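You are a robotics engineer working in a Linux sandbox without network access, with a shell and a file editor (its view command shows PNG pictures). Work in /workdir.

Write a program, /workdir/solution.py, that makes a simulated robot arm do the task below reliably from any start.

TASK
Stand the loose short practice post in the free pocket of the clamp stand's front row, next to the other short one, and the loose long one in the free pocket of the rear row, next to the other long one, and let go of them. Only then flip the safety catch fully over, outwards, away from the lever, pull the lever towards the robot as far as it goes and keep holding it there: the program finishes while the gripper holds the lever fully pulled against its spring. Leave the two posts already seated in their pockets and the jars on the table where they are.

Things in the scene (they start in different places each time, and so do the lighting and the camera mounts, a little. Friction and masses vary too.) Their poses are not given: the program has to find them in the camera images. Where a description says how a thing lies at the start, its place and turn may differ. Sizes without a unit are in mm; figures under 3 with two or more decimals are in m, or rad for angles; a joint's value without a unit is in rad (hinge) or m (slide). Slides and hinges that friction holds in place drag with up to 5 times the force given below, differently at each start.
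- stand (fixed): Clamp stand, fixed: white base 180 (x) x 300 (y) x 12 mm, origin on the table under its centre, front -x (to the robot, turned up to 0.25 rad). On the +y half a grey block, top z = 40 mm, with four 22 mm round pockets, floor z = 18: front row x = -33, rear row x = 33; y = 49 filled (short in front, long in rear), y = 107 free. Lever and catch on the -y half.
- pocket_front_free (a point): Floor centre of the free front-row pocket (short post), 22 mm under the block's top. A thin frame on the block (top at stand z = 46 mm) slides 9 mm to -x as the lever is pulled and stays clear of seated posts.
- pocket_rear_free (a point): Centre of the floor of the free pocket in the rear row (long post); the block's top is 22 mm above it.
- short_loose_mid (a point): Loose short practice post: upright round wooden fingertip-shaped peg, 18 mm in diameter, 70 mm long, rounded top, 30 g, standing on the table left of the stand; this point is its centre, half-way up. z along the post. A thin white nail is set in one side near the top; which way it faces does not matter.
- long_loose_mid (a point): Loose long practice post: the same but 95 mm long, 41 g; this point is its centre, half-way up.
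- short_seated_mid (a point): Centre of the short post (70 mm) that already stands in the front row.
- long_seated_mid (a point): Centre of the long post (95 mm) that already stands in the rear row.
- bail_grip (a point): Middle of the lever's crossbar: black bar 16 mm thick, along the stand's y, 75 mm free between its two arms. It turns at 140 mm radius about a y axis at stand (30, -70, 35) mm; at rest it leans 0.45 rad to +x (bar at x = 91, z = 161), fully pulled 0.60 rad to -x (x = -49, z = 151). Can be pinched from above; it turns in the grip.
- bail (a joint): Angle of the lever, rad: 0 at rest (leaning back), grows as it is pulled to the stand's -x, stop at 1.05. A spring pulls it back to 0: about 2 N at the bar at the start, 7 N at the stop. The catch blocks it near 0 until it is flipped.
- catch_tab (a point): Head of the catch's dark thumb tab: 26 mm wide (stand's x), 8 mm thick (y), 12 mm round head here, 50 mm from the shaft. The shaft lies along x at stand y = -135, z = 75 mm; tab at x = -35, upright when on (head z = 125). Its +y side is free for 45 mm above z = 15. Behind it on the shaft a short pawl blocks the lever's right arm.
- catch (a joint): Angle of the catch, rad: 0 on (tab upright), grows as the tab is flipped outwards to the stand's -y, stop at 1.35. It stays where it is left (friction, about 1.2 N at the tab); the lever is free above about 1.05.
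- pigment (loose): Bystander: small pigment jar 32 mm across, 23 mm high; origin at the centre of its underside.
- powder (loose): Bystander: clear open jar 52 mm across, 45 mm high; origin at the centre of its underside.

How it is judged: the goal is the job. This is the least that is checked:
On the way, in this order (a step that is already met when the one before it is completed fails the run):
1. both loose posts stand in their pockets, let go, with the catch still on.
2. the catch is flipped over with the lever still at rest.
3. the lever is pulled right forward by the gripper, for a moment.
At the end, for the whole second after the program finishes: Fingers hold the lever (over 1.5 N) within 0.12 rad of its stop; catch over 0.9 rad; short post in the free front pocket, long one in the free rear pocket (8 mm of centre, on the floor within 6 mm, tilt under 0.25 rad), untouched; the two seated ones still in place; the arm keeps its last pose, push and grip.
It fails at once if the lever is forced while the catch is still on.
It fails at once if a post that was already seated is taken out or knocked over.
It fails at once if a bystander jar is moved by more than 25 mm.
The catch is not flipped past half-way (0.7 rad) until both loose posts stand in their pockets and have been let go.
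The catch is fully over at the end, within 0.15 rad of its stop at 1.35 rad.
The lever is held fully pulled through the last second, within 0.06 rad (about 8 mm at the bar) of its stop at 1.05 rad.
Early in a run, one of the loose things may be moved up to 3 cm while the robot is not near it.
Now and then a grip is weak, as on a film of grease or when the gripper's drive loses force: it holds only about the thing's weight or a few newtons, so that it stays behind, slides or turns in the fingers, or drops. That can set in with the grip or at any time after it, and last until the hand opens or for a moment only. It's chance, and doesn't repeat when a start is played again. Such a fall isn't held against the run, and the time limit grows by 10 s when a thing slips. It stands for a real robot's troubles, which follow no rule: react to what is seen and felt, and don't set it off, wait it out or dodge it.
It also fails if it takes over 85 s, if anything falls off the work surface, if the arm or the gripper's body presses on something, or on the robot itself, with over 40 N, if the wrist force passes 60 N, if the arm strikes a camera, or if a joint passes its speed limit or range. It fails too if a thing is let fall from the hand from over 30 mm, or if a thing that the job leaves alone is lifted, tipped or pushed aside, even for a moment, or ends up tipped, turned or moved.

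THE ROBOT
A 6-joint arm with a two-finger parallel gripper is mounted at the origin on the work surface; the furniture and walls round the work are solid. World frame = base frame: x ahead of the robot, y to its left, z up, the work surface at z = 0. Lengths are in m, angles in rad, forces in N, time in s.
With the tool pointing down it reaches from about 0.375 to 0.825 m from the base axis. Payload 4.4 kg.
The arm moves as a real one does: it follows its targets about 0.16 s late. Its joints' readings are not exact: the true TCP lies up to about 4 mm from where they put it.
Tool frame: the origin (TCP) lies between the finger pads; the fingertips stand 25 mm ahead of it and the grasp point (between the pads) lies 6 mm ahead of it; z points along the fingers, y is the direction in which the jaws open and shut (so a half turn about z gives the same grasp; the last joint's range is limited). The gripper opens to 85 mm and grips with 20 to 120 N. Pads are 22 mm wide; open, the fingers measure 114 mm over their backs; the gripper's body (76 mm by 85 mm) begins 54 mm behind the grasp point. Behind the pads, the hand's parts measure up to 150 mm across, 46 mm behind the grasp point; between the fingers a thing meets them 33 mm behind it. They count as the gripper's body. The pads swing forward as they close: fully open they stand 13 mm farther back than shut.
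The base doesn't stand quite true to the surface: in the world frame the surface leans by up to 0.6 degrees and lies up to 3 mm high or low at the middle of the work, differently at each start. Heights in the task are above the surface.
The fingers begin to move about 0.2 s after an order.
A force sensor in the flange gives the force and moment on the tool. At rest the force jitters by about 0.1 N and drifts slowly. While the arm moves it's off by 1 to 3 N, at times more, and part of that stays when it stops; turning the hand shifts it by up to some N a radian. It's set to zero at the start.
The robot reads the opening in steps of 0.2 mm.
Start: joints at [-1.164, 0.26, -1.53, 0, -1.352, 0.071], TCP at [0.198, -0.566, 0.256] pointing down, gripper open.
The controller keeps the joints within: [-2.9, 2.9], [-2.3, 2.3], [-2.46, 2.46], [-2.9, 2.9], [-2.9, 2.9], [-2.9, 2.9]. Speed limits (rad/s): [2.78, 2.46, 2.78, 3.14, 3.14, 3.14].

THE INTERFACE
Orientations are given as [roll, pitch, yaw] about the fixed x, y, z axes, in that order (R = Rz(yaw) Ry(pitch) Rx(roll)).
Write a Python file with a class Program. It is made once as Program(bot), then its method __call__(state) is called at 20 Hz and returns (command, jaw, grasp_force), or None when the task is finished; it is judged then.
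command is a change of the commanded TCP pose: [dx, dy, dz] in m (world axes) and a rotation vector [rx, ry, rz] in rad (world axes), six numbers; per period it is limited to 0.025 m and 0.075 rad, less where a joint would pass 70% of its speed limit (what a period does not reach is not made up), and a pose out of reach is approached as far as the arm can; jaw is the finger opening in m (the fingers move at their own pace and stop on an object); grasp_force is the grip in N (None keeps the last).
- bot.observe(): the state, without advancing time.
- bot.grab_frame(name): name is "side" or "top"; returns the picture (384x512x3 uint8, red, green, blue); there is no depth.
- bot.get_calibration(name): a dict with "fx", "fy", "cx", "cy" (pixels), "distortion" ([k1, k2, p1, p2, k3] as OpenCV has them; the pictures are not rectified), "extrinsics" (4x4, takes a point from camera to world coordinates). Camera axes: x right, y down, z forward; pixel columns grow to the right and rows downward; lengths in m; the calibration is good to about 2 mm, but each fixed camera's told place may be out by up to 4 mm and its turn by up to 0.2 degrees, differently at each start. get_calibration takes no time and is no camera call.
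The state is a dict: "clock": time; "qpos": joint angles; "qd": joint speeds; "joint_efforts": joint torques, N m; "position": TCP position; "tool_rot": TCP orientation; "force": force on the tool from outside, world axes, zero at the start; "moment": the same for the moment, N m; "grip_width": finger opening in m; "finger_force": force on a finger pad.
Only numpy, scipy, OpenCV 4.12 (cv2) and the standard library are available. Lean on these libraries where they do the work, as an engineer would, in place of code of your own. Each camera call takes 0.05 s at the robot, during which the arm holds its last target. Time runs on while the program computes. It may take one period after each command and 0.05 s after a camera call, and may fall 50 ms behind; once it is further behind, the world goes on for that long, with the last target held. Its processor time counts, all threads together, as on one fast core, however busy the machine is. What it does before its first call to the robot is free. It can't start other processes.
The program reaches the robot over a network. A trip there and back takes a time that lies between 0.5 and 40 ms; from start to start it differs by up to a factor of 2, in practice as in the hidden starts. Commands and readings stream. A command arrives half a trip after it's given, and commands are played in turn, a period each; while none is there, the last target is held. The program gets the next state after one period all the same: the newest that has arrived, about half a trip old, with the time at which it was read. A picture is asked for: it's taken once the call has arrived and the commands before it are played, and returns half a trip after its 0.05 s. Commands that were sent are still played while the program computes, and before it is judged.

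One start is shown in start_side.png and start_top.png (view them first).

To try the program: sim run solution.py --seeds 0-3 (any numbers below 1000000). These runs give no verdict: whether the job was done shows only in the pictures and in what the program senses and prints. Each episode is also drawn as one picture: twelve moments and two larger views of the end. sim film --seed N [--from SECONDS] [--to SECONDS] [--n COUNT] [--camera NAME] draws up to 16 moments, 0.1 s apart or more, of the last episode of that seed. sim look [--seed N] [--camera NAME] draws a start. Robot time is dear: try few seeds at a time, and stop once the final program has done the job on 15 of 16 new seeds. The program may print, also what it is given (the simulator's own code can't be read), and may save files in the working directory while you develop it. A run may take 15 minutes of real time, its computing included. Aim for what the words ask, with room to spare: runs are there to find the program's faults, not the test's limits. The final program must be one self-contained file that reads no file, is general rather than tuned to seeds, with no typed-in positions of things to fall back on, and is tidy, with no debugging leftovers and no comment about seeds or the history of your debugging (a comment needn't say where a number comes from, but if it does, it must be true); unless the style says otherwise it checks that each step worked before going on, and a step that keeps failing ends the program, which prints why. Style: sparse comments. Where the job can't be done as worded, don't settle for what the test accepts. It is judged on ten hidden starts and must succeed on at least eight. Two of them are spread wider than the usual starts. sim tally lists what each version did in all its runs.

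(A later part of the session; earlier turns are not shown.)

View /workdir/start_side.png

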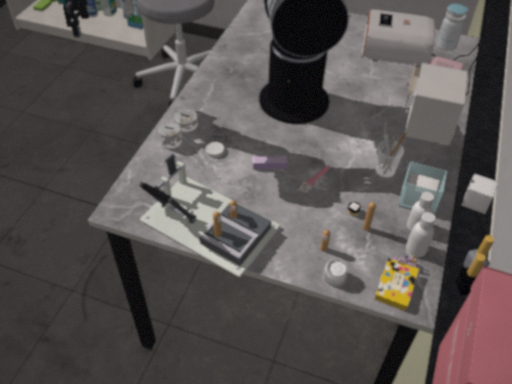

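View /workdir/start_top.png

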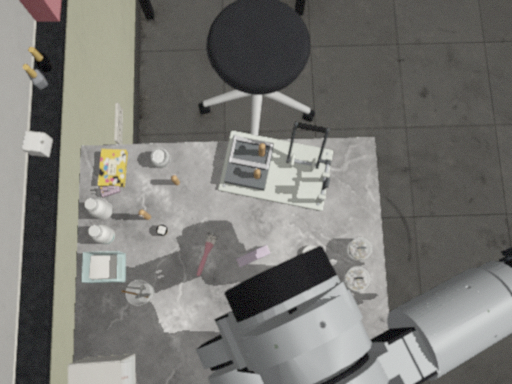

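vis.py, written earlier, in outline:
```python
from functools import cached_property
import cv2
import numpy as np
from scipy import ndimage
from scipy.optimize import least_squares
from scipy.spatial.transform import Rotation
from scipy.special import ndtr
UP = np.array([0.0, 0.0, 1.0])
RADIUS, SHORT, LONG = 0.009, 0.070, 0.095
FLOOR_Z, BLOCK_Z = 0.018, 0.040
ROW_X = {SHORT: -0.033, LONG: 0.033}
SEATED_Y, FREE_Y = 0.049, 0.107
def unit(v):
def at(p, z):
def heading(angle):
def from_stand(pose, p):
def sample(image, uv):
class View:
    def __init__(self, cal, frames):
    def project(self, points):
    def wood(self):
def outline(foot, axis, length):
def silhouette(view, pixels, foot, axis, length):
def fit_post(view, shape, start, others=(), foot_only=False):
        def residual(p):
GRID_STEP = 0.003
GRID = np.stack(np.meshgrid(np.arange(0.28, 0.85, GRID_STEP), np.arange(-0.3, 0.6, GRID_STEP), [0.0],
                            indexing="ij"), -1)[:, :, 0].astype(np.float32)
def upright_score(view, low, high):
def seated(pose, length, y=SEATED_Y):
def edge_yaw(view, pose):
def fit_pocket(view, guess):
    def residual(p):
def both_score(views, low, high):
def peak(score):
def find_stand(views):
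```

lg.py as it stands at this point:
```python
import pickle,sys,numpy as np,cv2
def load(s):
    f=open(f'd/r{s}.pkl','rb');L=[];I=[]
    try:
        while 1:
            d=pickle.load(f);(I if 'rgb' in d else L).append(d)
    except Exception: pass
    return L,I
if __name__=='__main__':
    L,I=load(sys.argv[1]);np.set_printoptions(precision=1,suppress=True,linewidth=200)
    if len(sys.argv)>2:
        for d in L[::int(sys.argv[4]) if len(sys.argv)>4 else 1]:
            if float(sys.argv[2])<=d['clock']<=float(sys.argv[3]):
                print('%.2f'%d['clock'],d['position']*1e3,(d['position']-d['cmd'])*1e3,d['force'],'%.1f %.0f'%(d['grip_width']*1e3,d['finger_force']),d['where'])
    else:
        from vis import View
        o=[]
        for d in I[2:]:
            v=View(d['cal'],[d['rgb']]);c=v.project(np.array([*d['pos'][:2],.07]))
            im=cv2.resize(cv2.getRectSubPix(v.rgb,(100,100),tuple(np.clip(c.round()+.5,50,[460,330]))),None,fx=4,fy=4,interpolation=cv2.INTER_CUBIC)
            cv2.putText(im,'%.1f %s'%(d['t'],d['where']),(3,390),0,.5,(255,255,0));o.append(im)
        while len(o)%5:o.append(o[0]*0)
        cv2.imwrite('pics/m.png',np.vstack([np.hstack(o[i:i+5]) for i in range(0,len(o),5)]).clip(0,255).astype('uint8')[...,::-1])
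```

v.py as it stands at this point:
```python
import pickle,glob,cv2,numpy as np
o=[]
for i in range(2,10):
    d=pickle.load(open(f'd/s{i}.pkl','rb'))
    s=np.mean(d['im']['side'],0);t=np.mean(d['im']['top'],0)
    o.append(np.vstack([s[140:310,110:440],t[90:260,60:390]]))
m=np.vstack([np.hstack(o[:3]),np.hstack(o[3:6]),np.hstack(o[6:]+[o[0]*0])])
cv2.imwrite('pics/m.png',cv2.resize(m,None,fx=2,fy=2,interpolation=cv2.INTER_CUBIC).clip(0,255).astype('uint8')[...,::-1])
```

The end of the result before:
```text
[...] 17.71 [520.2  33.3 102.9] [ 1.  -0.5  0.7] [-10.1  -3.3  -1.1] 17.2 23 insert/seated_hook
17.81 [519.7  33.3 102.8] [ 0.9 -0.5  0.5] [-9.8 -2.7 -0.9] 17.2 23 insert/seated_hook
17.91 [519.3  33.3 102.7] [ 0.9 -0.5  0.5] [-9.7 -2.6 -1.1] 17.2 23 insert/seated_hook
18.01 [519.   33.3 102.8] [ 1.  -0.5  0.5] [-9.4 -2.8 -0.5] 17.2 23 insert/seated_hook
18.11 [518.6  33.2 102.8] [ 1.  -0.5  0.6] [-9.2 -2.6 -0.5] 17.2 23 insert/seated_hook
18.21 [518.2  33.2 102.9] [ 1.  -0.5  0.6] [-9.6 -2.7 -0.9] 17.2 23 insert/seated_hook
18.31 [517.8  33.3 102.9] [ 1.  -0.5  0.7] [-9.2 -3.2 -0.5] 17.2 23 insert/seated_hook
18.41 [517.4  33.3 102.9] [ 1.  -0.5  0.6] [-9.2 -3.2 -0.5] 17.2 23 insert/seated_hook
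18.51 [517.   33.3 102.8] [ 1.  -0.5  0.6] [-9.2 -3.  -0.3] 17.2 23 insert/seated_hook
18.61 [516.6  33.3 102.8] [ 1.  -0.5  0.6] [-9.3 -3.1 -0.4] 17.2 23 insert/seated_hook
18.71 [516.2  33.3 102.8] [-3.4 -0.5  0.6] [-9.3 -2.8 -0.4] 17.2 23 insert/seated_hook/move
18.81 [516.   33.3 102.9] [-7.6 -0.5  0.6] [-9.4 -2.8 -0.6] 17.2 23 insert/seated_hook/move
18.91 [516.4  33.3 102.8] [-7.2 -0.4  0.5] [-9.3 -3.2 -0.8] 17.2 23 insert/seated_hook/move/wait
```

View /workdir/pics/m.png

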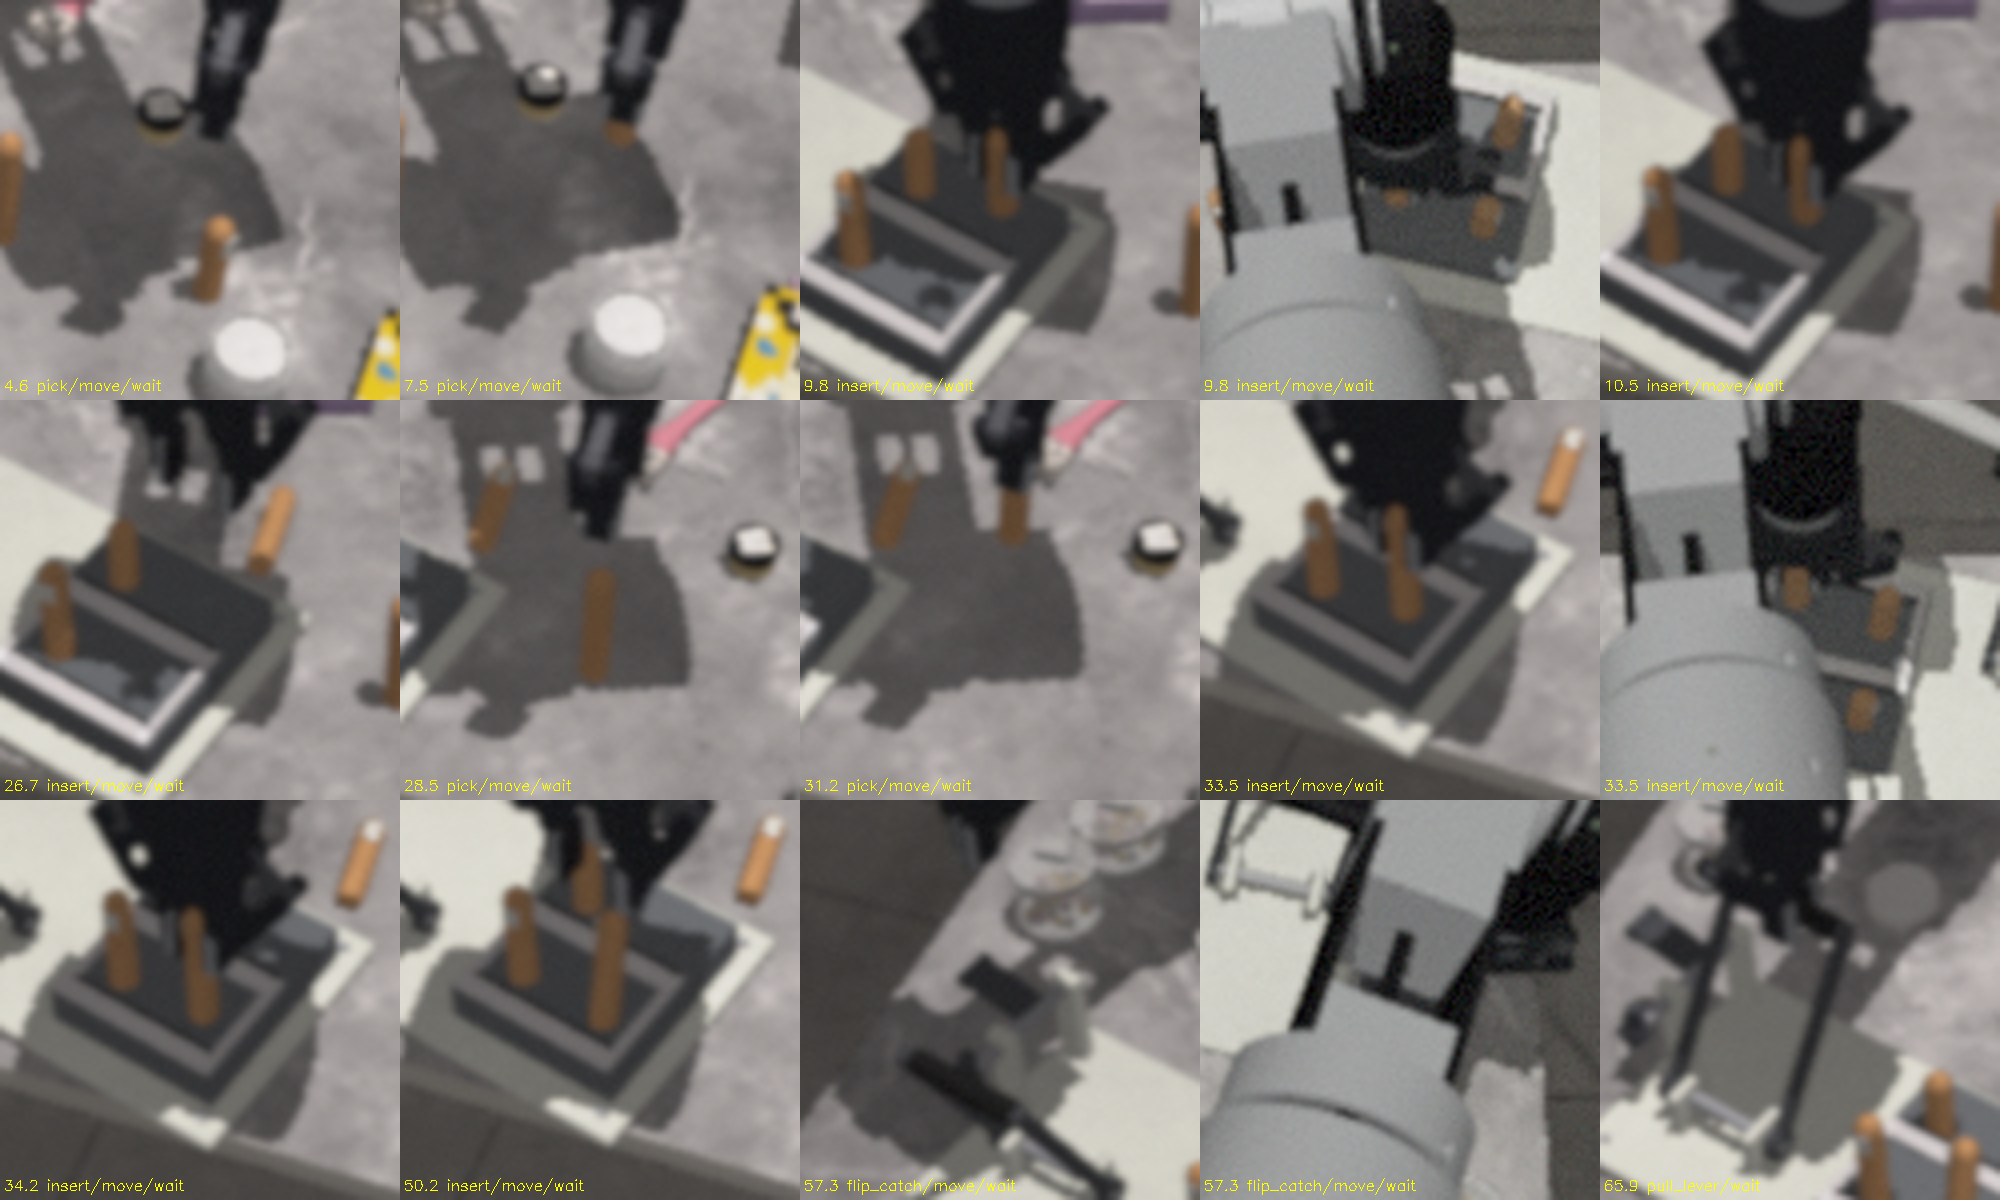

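```bash
cd /workdir; cat > t3.py <<'E'
from vis import *
from lg import load
import pickle
np.set_printoptions(precision=1,suppress=True)
L,I=load(0);V=[View(d['cal'],[d['rgb']]) for d in I]
P=find_stand(V[:2])
for n in ROW_X:
    g=seated(P[0],n,FREE_Y)[0];print('pocket',(fit_pocket(V[0],g)-g)*1e3)
for v,d in zip(V,I):
    if d['name']!='side':continue
    r=[]
    for n in ROW_X:
        s=seated(P[0],n)
        a,q=fit_post(v,lambda x:(at(x,.04),UP,x[2]),[*s[0][:2],s[2]]);b,q2=fit_post(v,standing(.04,.035),s[0][:2],foot_only=True)
        r+=[(a-[*s[0][:2],s[2]])*1e3,round(q,3),(b-s[0][:2])*1e3]
    print(round(d['t']),*r)
# averaged rectified pictures
acc=[[],[],[]]
for i in range(10):
    d=pickle.load(open(f'd/s{i}.pkl','rb'));V=[View(d['cal'][n],d['im'][n]) for n in('side','top')];P=find_stand(V)
    o=np.mean([fit_pocket(V[0],g)-g for g in [seated(P[0],n,FREE_Y)[0] for n in ROW_X]],0);P[0][:2]+=o[:2]
    def edge(v,p,c,ax,span,sg):
        t=np.arange(-5,5.01,.1)*1e-3;e=np.eye(3)
        pts=np.array(c)*1e-3+t[:,None,None]*e[ax]+np.arange(*span)[None,:,None]*1e-3*e[1-ax]
        g=sample(v.grey,v.project(from_stand(p,pts.reshape(-1,3)))).reshape(pts.shape[:2]).mean(1)
        dg=sg*ndimage.gaussian_filter1d(g,6,order=1,mode='nearest');return t[dg.argmax()]*1e3
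    v,p=V[0],P[0]
    print(i,np.array([edge(v,p,[-90,0,12],0,(-90,-10),1),edge(v,p,[90,0,12],0,(30,140),-1),edge(v,p,[0,150,12],1,(-80,80),-1),edge(v,p,[-63,0,40],0,(70,125),-1),edge(v,p,[0,20,40],1,(-30,-15),-1)]))
E
python3 t3.py; python3 lg.py 0 52 66 2 | cut -c1-110
```

```text
pocket [1.5 2.2 0. ]
pocket [1.6 2.5 0. ]
0 [1.9 1.2 3.8] 0.982 [1.6 1. ] [2.6 1.  4.8] 0.906 [1.6 1.5]
5 [1.8 1.1 3.8] 0.982 [1.6 1. ] [2.5 1.1 4.7] 0.911 [1.6 1.5]
8 [1.8 1.2 3.8] 0.982 [1.6 1. ] [2.5 1.1 4.6] 0.912 [1.6 1.5]
10 [2.1 1.7 1.6] 0.992 [2.1 1.7] [1.7 1.6 3.6] 0.876 [1.2 1.7]
11 [2.1 1.8 1.7] 0.991 [2.1 1.7] [1.4 1.8 2.7] 0.868 [1.  1.9]
27 [2.1 1.7 2.7] 0.99 [2.1 1.7] [1.7 1.7 2.3] 0.89 [1.1 2. ]
28 [1.8 1.2 3.8] 0.982 [1.6 1. ] [2.5 1.1 4.7] 0.908 [1.6 1.5]
31 [1.8 1.2 3.8] 0.982 [1.6 1. ] [2.5 1.1 4.7] 0.907 [1.6 1.5]
34 [ 83.9  23.4 229.6] 0.167 [34.8 14.8] [2.9 2.1 3. ] 0.895 [2.2 2.3]
34 [-328.5 -184.6  200.8] 0.221 [40.3 -0.2] [2.9 2.1 3.1] 0.901 [2.2 2.4]
50 [ 3.3 -0.2  4.9] 0.833 [2.2 2. ] [2.9 2.1 3.3] 0.905 [2.2 2.4]
57 [2.3 1.6 4.3] 0.685 [1.8 1.3] [2.5 1.1 4.7] 0.904 [1.5 1.5]
66 [-0.1  0.2  1.3] 0.806 [-0.2  0.2] [ 0.7 -0.4  3. ] 0.895 [-0.2  0.5]
0 [-0.  -1.6 -2.3 -3.9 -1.2]
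1 [-2.9 -1.7 -1.  -4.1  0.6]
2 [ 2.6 -1.  -0.1 -3.8  1.1]
3 [ 0.4 -2.1 -1.6 -3.9  3.7]
4 [-0.1 -1.1 -2.4 -4.  -1.6]
5 [ 1.9 -0.8 -1.7 -3.9 -3.4]
6 [-2.  -2.8 -2.6 -4.1  3.8]
7 [ 0.2 -1.9 -2.  -4.  -2.8]
8 [-1.7 -1.  -2.  -4.  -0. ]
9 [-0.8 -2.9 -2.3 -4.1 -0.2]
52.04 [ 460.9 -171.7  137.5] [-1.7  1.2 -2.5] [-9.6 -3.1 -0.1] 0.0 0 flip_catch/move/wait
52.14 [ 461.4 -172.3  137.8] [-1.2  1.  -2.2] [-9.7 -3.  -0.4] 0.0 0 flip_catch/wait
52.24 [ 461.8 -172.7  138.8] [-0.2  2.7 -1.2] [-9.9 -2.6 -0.9] 0.0 0 flip_catch/move
52.34 [ 462.2 -173.4  139.9] [ 1.   5.7 -0.1] [-9.7 -2.5 -0.5] 0.0 0 flip_catch/move
52.44 [ 461.6 -175.3  140.4] [1.5 7.9 0.4] [-9.4 -3.1  0.3] 0.0 0 flip_catch/move
52.54 [ 460.4 -178.6  140.4] [1.2 8.2 0.4] [-9.1 -2.6  0.1] 0.0 0 flip_catch/move
52.64 [ 458.8 -182.6  140.4] [0.3 6.5 0.4] [-9.  -3.  -0.3] 0.0 0 flip_catch/move
52.74 [ 457.4 -186.1  140.4] [-1.1  3.3  0.4] [-9.  -2.4 -0.3] 0.0 0 flip_catch/move
52.84 [ 457.1 -188.5  140.8] [-0.7  3.6  0.3] [-9.6 -0.8 -1. ] -0.0 1 flip_catch
52.94 [ 458.  -189.9  141.4] [0.9 5.  0.6] [-10.2  -0.8  -0.5] -0.0 1 flip_catch
53.04 [ 458.3 -192.   141.5] [1.9 5.8 0.5] [-10.5  -0.7  -0.1] -0.0 1 flip_catch
53.14 [ 457.9 -194.8  141.3] [2.2 5.9 0.5] [-10.1  -0.1   0.8] -0.0 1 flip_catch
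53.24 [ 457.1 -197.8  141.2] [2.2 5.7 0.6] [-8.5 -1.1 -1.4] -0.0 1 flip_catch
53.34 [ 456.5 -200.8  141.3] [2.3 5.6 1.2] [-9.4 -0.4 -1. ] -0.0 1 flip_catch
53.44 [ 455.7 -203.6  141.2] [2.3 5.6 1.9] [-9.2 -0.7 -0.2] -0.0 1 flip_catch
53.54 [ 454.8 -206.4  140.8] [2.1 5.6 2.4] [-8.1 -1.5 -0.8] -0.0 1 flip_catch
53.64 [ 453.7 -209.1  140.1] [1.6 5.7 2.9] [-7.9 -1.  -0.4] -0.0 1 flip_catch
53.74 [ 452.5 -211.7  139.1] [1.  5.8 3.3] [-8.1 -1.5  0.3] -0.0 1 flip_catch
53.84 [ 451.  -214.2  137.9] [0.3 5.9 3.6] [-8.3 -1.6  0.3] -0.0 1 flip_catch
53.94 [ 450.6 -217.   136.4] [0.5 5.6 3.9] [-9.7 -0.6 -0.3] -0.0 1 flip_catch
54.04 [ 450.2 -219.7  134.7] [0.7 5.3 4.2] [-10.3  -0.1   0.4] -0.0 1 flip_catch
54.14 [ 449.8 -222.3  133. ] [0.9 5.  4.7] [-9.5 -0.9  0.7] -0.0 1 flip_catch
54.24 [ 449.5 -224.8  131.3] [1.1 4.6 5.3] [-10.   -0.4   1.3] -0.0 1 flip_catch
54.34 [ 449.1 -227.2  129.2] [1.2 4.2 5.7] [-10.   -0.2   0.5] -0.0 1 flip_catch
54.44 [ 448.8 -229.4  127. ] [0.8 2.  4.1] [-8.7  0.3  1. ] -0.0 1 flip_catch/touch_down
54.54 [ 448.4 -231.2  124.8] [0.5 0.2 2.5] [-8.9 -1.   0.8] -0.0 1 flip_catch/touch_down
54.64 [ 448.3 -231.8  123.5] [ 0.3 -0.4  1.8] [-10.1  -2.5   1.6] -0.0 1 flip_catch/touch_down
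54.74 [ 448.5 -231.9  123.2] [ 0.6 -0.5  2.1] [-10.7  -1.5   1.4] -0.0 1 flip_catch/touch_down
54.84 [ 449.  -232.1  123.2] [ 1.1 -0.7  2.8] [-10.6  -1.6   1.1] -0.0 1 flip_catch/touch_down
54.94 [ 449.4 -232.3  123.2] [ 1.5 -0.9  3.3] [-11.   -1.4   1.2] -0.0 1 flip_catch/touch_down
55.04 [ 449.7 -232.4  122.8] [ 1.7 -1.   3.6] [-11.2  -2.4   1.5] -0.0 1 flip_catch/touch_down
55.14 [ 449.8 -232.4  122.1] [ 1.9 -1.1  3.4] [-10.4  -3.3   1.9] 0.0 1 flip_catch/touch_down
55.24 [ 449.9 -232.5  121.4] [ 2.  -1.1  3.3] [-10.3  -3.1   1.9] 0.0 1 flip_catch/touch_down
55.34 [ 450.  -232.5  120.8] [ 2.1 -1.1  3.3] [-10.2  -3.    1.9] 0.0 1 flip_catch/touch_down
55.44 [ 450.  -232.5  120.2] [ 2.1 -1.1  3.3] [-8.6 -3.3  2.1] 0.0 1 flip_catch/touch_down
55.54 [ 449.1 -232.2  118.9] [ 1.2 -0.8  2.7] [-8.5 -3.5  1.8] 0.0 1 flip_catch/touch_down
55.64 [ 448.4 -231.9  117.8] [ 0.5 -0.5  2.2] [-8.3 -3.8  2. ] 0.0 1 flip_catch/touch_down
55.74 [ 448.2 -231.8  117.1] [ 0.3 -0.4  2. ] [-8.8 -4.1  2.4] 0.0 1 flip_catch/touch_down
55.84 [ 448.1 -231.7  116.4] [ 0.2 -0.4  2. ] [-9.3 -4.   2.3] 0.0 1 flip_catch/touch_down
55.94 [ 448.1 -231.7  115.7] [ 0.1 -0.3  1.9] [-9.5 -4.1  1.8] 0.0 1 flip_catch/touch_down
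56.04 [ 448.  -231.7  115.1] [ 0.1 -0.3  1.9] [-9.7 -4.8  6. ] 0.0 3 flip_catch/touch_down
56.14 [ 448.1 -231.8  114.8] [ 0.1 -0.4  0. ] [-12.8  -5.5  13. ] 0.0 6 flip_catch/touch_down
56.24 [ 448.1 -231.8  114.6] [ 0.2 -0.4 -0.2] [-14.4  -6.1  17.2] 0.0 8 flip_catch/touch_down/wait
56.34 [ 448.1 -231.8  114.6] [ 0.2 -0.4 -0.2] [-14.5  -5.8  17.2] 0.0 8 flip_catch/touch_down/wait
56.44 [ 448.1 -231.8  114.6] [ 0.2 -0.4 -2. ] [-14.3  -5.9  17.3] 0.0 8 flip_catch/touch_down/wait
56.54 [ 448.1 -231.8  114.6] [  0.2  -0.4 -14.4] [-14.2  -6.2  17.2] 0.0 8 flip_catch/move
56.64 [ 447.9 -231.7  114.7] [ -0.   -0.3 -34.8] [-7.5 -6.3 12.2] 0.0 6 flip_catch/move
56.74 [ 442.1 -229.3  118.5] [ -5.8   2.1 -54.9] [-8.9 -3.3 -1.2] 0.0 0 flip_catch/move
56.84 [ 439.4 -228.1  133.6] [ -8.5   3.3 -62.7] [-9.2 -3.9 -1.4] 0.0 0 flip_catch/move
56.94 [ 441.6 -229.   158.2] [ -6.3   2.4 -55.1] [-10.2  -2.4   0.4] 0.0 0 flip_catch/move
57.04 [ 444.4 -230.2  183.9] [ -3.5   1.2 -36.1] [-10.4  -1.2   0. ] 0.0 0 flip_catch/move
57.14 [ 446.4 -231.   203.8] [ -1.6   0.4 -16.2] [-9.4 -2.6  0.6] 0.0 0 flip_catch/move/wait
57.24 [ 447.3 -231.4  214.6] [-0.6 -0.  -5.4] [-9.9 -2.6  0.2] 0.0 0 flip_catch/move/wait
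57.34 [ 447.3 -231.4  217.3] [-0.9 -0.1 -2.7] [-9.5 -3.1 -0. ] 0.0 0 flip_catch/move/wait
57.62 [ 447.2 -231.3  218.7] [-3.9 -0.8 -1.3] [-9.7 -3.1 -0.6] 0.0 0 pull_lever/move
57.73 [ 448.  -231.7  219.7] [-8.4 -2.6 -0.3] [-9.9 -2.7 -0.6] 0.0 0 pull_lever/move
57.83 [ 450.3 -232.4  221.8] [-13.5  -5.5   1.8] [-10.   -2.6   0.1] 12.1 0 pull_lever/move
57.92 [ 455.1 -232.   223.5] [-17.8  -7.9   3.5] [-9.7 -2.2 -0.3] 27.1 0 pull_lever/move
58.02 [ 462.  -230.1  223.9] [-21.4  -9.5   3.9] [-8.  -1.3  0.7] 41.9 0 pull_lever/move
58.12 [ 470.7 -227.3  223.4] [-24.3 -10.9   3.4] [-7.3 -0.3  0.4] 50.0 0 pull_lever/move
58.23 [ 480.9 -223.8  222.9] [-26.4 -12.2   2.9] [-6.5 -1.1 -0.1] 50.0 0 pull_lever/move
58.33 [ 492.2 -219.7  222.6] [-27.7 -13.4   2.6] [-5.3  0.7  0.5] 50.0 0 pull_lever/move
58.42 [ 504.4 -215.   222.6] [-28.1 -14.4   2.6] [-4.7 -0.1  1. ] 50.0 0 pull_lever/move
58.52 [ 516.9 -209.9  222.5] [-27.7 -15.1   2.5] [-4.2 -0.2 -0.1] 50.0 0 pull_lever/move
58.62 [ 529.5 -204.3  222.4] [-26.6 -15.4   2.4] [-2.6  0.8  0.3] 50.0 0 pull_lever/move
58.73 [ 541.7 -198.5  222.3] [-24.7 -15.2   2.3] [-1.   0.3 -0.1] 50.0 0 pull_lever/move
58.83 [ 553.3 -192.7  222.2] [-22.1 -14.5   2.2] [ 2.  -0.1  0.6] 50.0 0 pull_lever/move
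58.92 [ 563.9 -187.1  222. ] [-18.7 -13.1   2. ] [ 3.2 -0.2  0.1] 50.0 0 pull_lever/move
59.02 [ 573.2 -182.   221.9] [-14.5 -11.1   1.9] [ 3.  -1.4  0.7] 50.0 0 pull_lever/move
59.12 [ 580.7 -177.7  221.8] [-9.7 -8.5  1.8] [ 4.6 -2.   0.4] 50.0 0 pull_lever/move
59.23 [ 586.2 -174.5  221.7] [-4.6 -5.5  2.5] [ 4.8 -2.   0. ] 50.0 0 pull_lever/move
59.33 [ 589.5 -172.6  221.5] [-1.3 -3.6  8.5] [ 5.4 -2.1 -0.5] 50.0 0 pull_lever/move
59.42 [ 590.2 -171.4  220.6] [-0.5 -2.4 17.7] [ 5.1 -2.8 -0.3] 50.0 0 pull_lever/move
59.52 [ 591.8 -170.8  219. ] [ 1.  -1.8 27.8] [ 4.4 -3.2  0.6] 50.0 0 pull_lever/move
59.62 [ 594.9 -170.7  211.8] [ 4.1 -1.7 31.8] [ 5.6 -2.5  0.6] 50.0 0 pull_lever/move
59.73 [ 593.  -169.8  197.3] [ 2.2 -0.8 25.8] [ 6.1 -2.4  0.5] 50.0 0 pull_lever/move
59.83 [ 590.2 -168.9  182. ] [-0.6  0.1 13.7] [ 4.6 -2.1 -0. ] 50.0 0 pull_lever/move
59.92 [ 589.  -168.6  171.2] [-1.8  0.4  2.9] [ 5.5 -2.7 -0.9] 50.0 0 pull_lever/move/wait
60.02 [ 589.2 -168.6  167. ] [-1.6  0.4 -1.3] [ 5.3 -2.4 -1.3] 50.0 0 pull_lever/move/wait
60.12 [ 590.  -169.2  167. ] [-0.8 -0.2 -1.3] [ 5.3 -2.4 -0.3] 50.0 0 pull_lever/move/wait
60.23 [ 590.3 -169.2  167. ] [-0.5 -0.2 -1.3] [ 5.2 -2.3 -0.2] 50.0 0 pull_lever/wait
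60.33 [ 590.4 -169.2  167. ] [-0.4 -0.2 -1.3] [ 4.9 -2.1 -0.1] 50.0 0 pull_lever/set_jaw/wait
60.42 [ 590.4 -169.2  167. ] [-0.4 -0.2 -1.3] [ 4.9 -2.3 -0.2] 50.0 0 pull_lever/set_jaw/wait
60.52 [ 590.5 -169.2  167.2] [-0.2 -0.2 -1. ] [ 5.  -2.3 -0.5] 38.1 0 pull_lever/set_jaw/wait
60.62 [ 590.8 -169.3  168. ] [-0.  -0.3 -0.2] [ 5.2 -2.7 -0.4] 23.1 0 pull_lever/set_jaw/wait
60.73 [ 591.4 -169.4  168.8] [ 0.6 -0.4  0.6] [  2.4  -3.1 -11.8] 15.4 24 pull_lever/set_jaw/wait
60.83 [ 591.2 -169.4  168.8] [ 5.4 -1.6 -1.6] [ 7.3 -3.8 -1.7] 15.4 25 pull_lever
60.92 [ 590.8 -169.3  168.9] [10.1 -2.8 -3.5] [10.2 -3.6  1.8] 15.4 25 pull_lever
61.02 [ 587.9 -168.7  170.2] [12.3 -3.5 -4.3] [15.  -2.1  6.2] 15.4 26 pull_lever
61.12 [ 583.1 -167.4  172.6] [12.6 -3.5 -3.6] [11.2 -4.3 -0.5] 15.4 25 pull_lever
61.23 [ 577.6 -166.   175. ] [12.5 -3.4 -2.5] [ 8.9 -4.9 -5.1] 15.4 24 pull_lever
61.33 [ 572.2 -164.6  177. ] [12.4 -3.4 -1.6] [10.2 -4.1 -1.9] 15.4 24 pull_lever
61.42 [ 567.  -163.3  178.6] [12.5 -3.4 -1. ] [10.4 -6.1  1.3] 15.4 24 pull_lever
61.52 [ 561.7 -162.   180.1] [12.6 -3.5 -0.3] [11.4 -6.   4.3] 15.4 25 pull_lever
61.62 [ 556.3 -160.7  181.4] [12.6 -3.5  0.4] [12.9 -5.8  6.7] 15.4 25 pull_lever
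61.73 [ 550.9 -159.3  182.5] [12.6 -3.5  1. ] [13.  -6.3  7. ] 15.4 25 pull_lever
61.83 [ 545.7 -158.   183.3] [12.9 -3.6  1.5] [12.6 -6.1 10.1] 15.4 25 pull_lever
61.92 [ 540.4 -156.7  183.9] [13.1 -3.6  2.1] [11.9 -5.9 10.9] 15.4 25 pull_lever
62.02 [ 534.8 -155.3  184. ] [13.  -3.6  2.5] [11.4 -5.4  4.6] 15.4 24 pull_lever
62.12 [ 529.2 -153.8  183.8] [12.8 -3.5  2.9] [11.8 -6.2  4.4] 15.4 24 pull_lever
62.23 [ 523.7 -152.5  183.6] [12.7 -3.5  3.4] [12.  -6.1  4.7] 15.4 24 pull_lever
62.33 [ 518.3 -151.1  183.1] [12.7 -3.5  3.9] [11.4 -6.2  4.8] 15.4 24 pull_lever
62.42 [ 512.9 -149.7  182.4] [12.7 -3.5  4.4] [11.1 -5.1  6.6] 15.4 24 pull_lever
62.52 [ 507.5 -148.4  181.5] [12.6 -3.4  4.9] [11.4 -5.   7. ] 15.4 24 pull_lever
62.62 [ 502.1 -147.   180.3] [12.4 -3.4  5.3] [11.5 -4.9  7.6] 15.4 24 pull_lever
62.73 [ 496.8 -145.7  178.9] [12.3 -3.4  5.8] [12.2 -6.1  4.2] 15.4 24 pull_lever
62.83 [ 491.5 -144.3  177.3] [12.2 -3.3  6.3] [11.5 -5.1  6.8] 15.4 24 pull_lever
62.92 [ 486.4 -143.1  175.5] [12.  -3.3  6.8] [10.8 -5.   6. ] 15.4 24 pull_lever
63.02 [ 481.2 -141.8  173.5] [11.8 -3.2  7.3] [10.2 -5.1  7.9] 15.4 24 pull_lever
63.12 [ 476.2 -140.5  171.2] [ 9.6 -2.7  6.5] [13.1 -5.   5.9] 15.4 23 pull_lever
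63.23 [ 471.3 -139.2  168.8] [ 5.4 -1.6  4.5] [11.3 -4.3  5.5] 15.4 24 pull_lever
63.33 [ 467.8 -138.4  167.2] [ 2.6 -0.9  3.4] [14.1 -5.3 -0.6] 15.4 23 pull_lever
63.42 [ 466.6 -138.1  166.6] [ 2.1 -0.8  3.3] [14.  -5.5 -0.3] 15.4 23 pull_lever
63.52 [ 466.  -137.9  166.1] [ 2.2 -0.8  3.1] [10.1 -4.4  8.2] 15.4 23 pull_lever
63.62 [ 465.2 -137.7  165.4] [ 2.2 -0.8  2.8] [ 8.3 -3.5 10.7] 15.4 24 pull_lever
63.73 [ 464.3 -137.5  164.8] [ 2.1 -0.8  2.6] [ 8.6 -3.5 10.1] 15.4 24 pull_lever
63.83 [ 463.7 -137.3  164.5] [ 2.2 -0.8  2.6] [10.8 -4.2  7.3] 15.4 24 pull_lever
63.92 [ 463.1 -137.2  164.2] [ 2.3 -0.8  2.7] [12.  -5.   4.8] 15.4 23 pull_lever
64.03 [ 462.4 -137.   163.8] [ 2.3 -0.8  2.8] [12.9 -4.7  3.7] 15.4 23 pull_lever
64.12 [ 461.6 -136.8  163.3] [ 2.3 -0.8  2.8] [12.6 -4.7  4.1] 15.4 23 pull_lever
64.22 [ 460.9 -136.6  162.9] [ 2.3 -0.8  2.8] [12.1 -4.9  5. ] 15.4 23 pull_lever
64.33 [ 460.2 -136.5  162.5] [ 2.3 -0.8  2.8] [11.3 -4.9  6.3] 15.4 23 pull_lever
64.42 [ 459.5 -136.3  162. ] [ 2.3 -0.8  2.8] [11.9 -4.9  6.7] 15.4 23 pull_lever
64.53 [ 458.8 -136.1  161.6] [ 2.3 -0.8  2.8] [10.9 -4.   6.7] 15.4 23 pull_lever
64.62 [ 458.1 -135.9  161.2] [ 2.3 -0.8  2.8] [11.9 -4.8  6. ] 15.4 23 pull_lever
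64.72 [ 457.6 -135.8  160.8] [ 2.4 -0.8  2.9] [13.3 -4.7  9.1] 15.4 23 pull_lever
64.83 [ 457.4 -135.7  160.6] [ 2.9 -1.   3.2] [15.6 -5.8 10.8] 15.4 24 pull_lever
64.92 [ 457.2 -135.7  160.5] [ 2.8 -0.9  3.1] [17.5 -6.5 11.6] 15.4 24 pull_lever/wait
65.03 [ 457.  -135.6  160.4] [ 2.6 -0.8  3. ] [20.2 -7.9 12.1] 15.4 24 pull_lever/wait
65.12 [ 457.  -135.6  160.5] [ 2.6 -0.8  3. ] [21.3 -8.5  9.9] 15.4 24 pull_lever/wait
65.22 [ 457.  -135.6  160.5] [ 2.6 -0.8  3. ] [21.1 -8.2 10.5] 15.4 24 pull_lever/wait
65.33 [ 457.  -135.6  160.5] [ 2.6 -0.8  3. ] [21.  -8.3 10.7] 15.4 24 pull_lever/wait
65.42 [ 457.  -135.6  160.5] [ 2.6 -0.8  3. ] [20.9 -8.3 10.5] 15.4 24 pull_lever/wait
65.53 [ 457.  -135.6  160.4] [ 2.6 -0.8  3. ] [21.3 -8.3 10.6] 15.4 24 pull_lever/wait
65.62 [ 457.  -135.6  160.5] [ 2.6 -0.8  3. ] [21.3 -8.2 10.6] 15.4 24 pull_lever/wait
65.72 [ 457.  -135.6  160.5] [ 2.6 -0.8  3. ] [21.1 -8.3 10.6] 15.4 24 pull_lever/wait
65.83 [ 457.  -135.6  160.5] [ 2.6 -0.8  3. ] [21.1 -8.4 10.7] 15.4 24 pull_lever/wait
```

```bash
cd /workdir; cat > t4.py <<'E'
from vis import *
from lg import load
import pickle
np.set_printoptions(precision=3,suppress=True)
o=[]
def disc(v,z,r):
    g=sample(np.log(v.grey+10),v.project(GRID+UP*z))
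    ring=heading(np.linspace(0,2*np.pi,16,endpoint=False))[:,:2]/GRID_STEP
    c=[ndimage.shift(g,-d*(r-.004),order=1,mode='nearest')-ndimage.shift(g,-d*(r+.004),order=1,mode='nearest') for d in ring]
    return np.mean(c,0)-.7*np.std(c,0)
for i in range(10):
    d=pickle.load(open(f'd/s{i}.pkl','rb'));V=[View(d['cal'][n],d['im'][n]) for n in('side','top')];P=find_stand(V)
    for v,p in zip(V,P): v.origin=v.origin+at(np.mean(P,0)-p,0)
    s=disc(V[0],.045,.021);r=[]
    for k in range(4):
        a,c=peak(s);r.append((round(a,2),c[:2]));s[np.linalg.norm(GRID-c,axis=-1)<.03]=-1
    print(i,*r)
    c=at(r[0][1],.045)
    g=np.mgrid[50:-50:-.5,50:-50:-.5,0:1][...,0].transpose(1,2,0)*.001+c
    o.append(np.vstack([cv2.circle(cv2.remap(v.rgb,v.project(g).astype('f'),None,cv2.INTER_CUBIC),(100,100),52,(255,0,0)) for v in V]))
cv2.imwrite('pics/m.png',np.hstack(o).clip(0,255).astype('uint8')[...,::-1])
L,I=load(0);q=np.array([d['qpos'] for d in L]);p=np.array([d['position'] for d in L]);r=np.hypot(*p[:,:2].T)
A=np.c_[np.sin(q[:,1]),np.sin(q[:,1]-q[:,2]),np.cos(q[:,1]-q[:,2]),r*0+1,r*0];B=np.c_[np.cos(q[:,1]),np.cos(q[:,1]-q[:,2]),-np.sin(q[:,1]-q[:,2]),r*0,r*0+1]
print(np.linalg.lstsq(np.r_[A,B],np.r_[r,p[:,2]])[:2],q.min(0),q.max(0), (np.arctan2(p[:,1],p[:,0])-q[:,0]).std())
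E
python3 t4.py
```

View /workdir/pics/m.png

```text
0 (np.float32(0.34), array([0.739, 0.48 ])) (np.float32(0.21), array([0.565, 0.312])) (np.float32(0.19), array([ 0.319, -0.123])) (np.float32(0.17), array([0.703, 0.483]))
1 (np.float32(0.36), array([0.757, 0.477])) (np.float32(0.23), array([ 0.556, -0.087])) (np.float32(0.21), array([0.586, 0.315])) (np.float32(0.2), array([ 0.601, -0.045]))
2 (np.float32(0.23), array([0.58 , 0.276])) (np.float32(0.19), array([0.355, 0.444])) (np.float32(0.18), array([ 0.328, -0.12 ])) (np.float32(0.14), array([0.706, 0.483]))
3 (np.float32(0.24), array([0.571, 0.294])) (np.float32(0.24), array([ 0.517, -0.261])) (np.float32(0.2), array([ 0.322, -0.126])) (np.float32(0.19), array([0.766, 0.465]))
4 (np.float32(0.21), array([0.733, 0.474])) (np.float32(0.18), array([ 0.316, -0.129])) (np.float32(0.18), array([0.583, 0.27 ])) (np.float32(0.16), array([0.352, 0.438]))
5 (np.float32(0.25), array([0.418, 0.564])) (np.float32(0.24), array([ 0.322, -0.126])) (np.float32(0.21), array([0.28 , 0.435])) (np.float32(0.19), array([0.349, 0.441]))
6 (np.float32(0.18), array([0.517, 0.174])) (np.float32(0.16), array([0.442, 0.567])) (np.float32(0.16), array([ 0.319, -0.126])) (np.float32(0.15), array([0.286, 0.54 ]))
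7 (np.float32(0.23), array([0.574, 0.276])) (np.float32(0.22), array([ 0.322, -0.126])) (np.float32(0.17), array([0.427, 0.576])) (np.float32(0.17), array([0.283, 0.441]))
8 (np.float32(0.18), array([ 0.325, -0.126])) (np.float32(0.17), array([ 0.526, -0.147])) (np.float32(0.17), array([0.793, 0.471])) (np.float32(0.16), array([0.58 , 0.318]))
9 (np.float32(0.22), array([ 0.574, -0.162])) (np.float32(0.18), array([0.565, 0.318])) (np.float32(0.18), array([ 0.325, -0.126])) (np.float32(0.14), array([ 0.532, -0.222]))
(array([ 0.373,  0.514, -0.001,  0.002,  0.007]), array([0.003])) [-1.164  0.02  -1.994 -0.001 -1.352 -0.147] [ 0.584  0.409 -1.528  0.    -0.977  2.155] 0.005299372143664386
```

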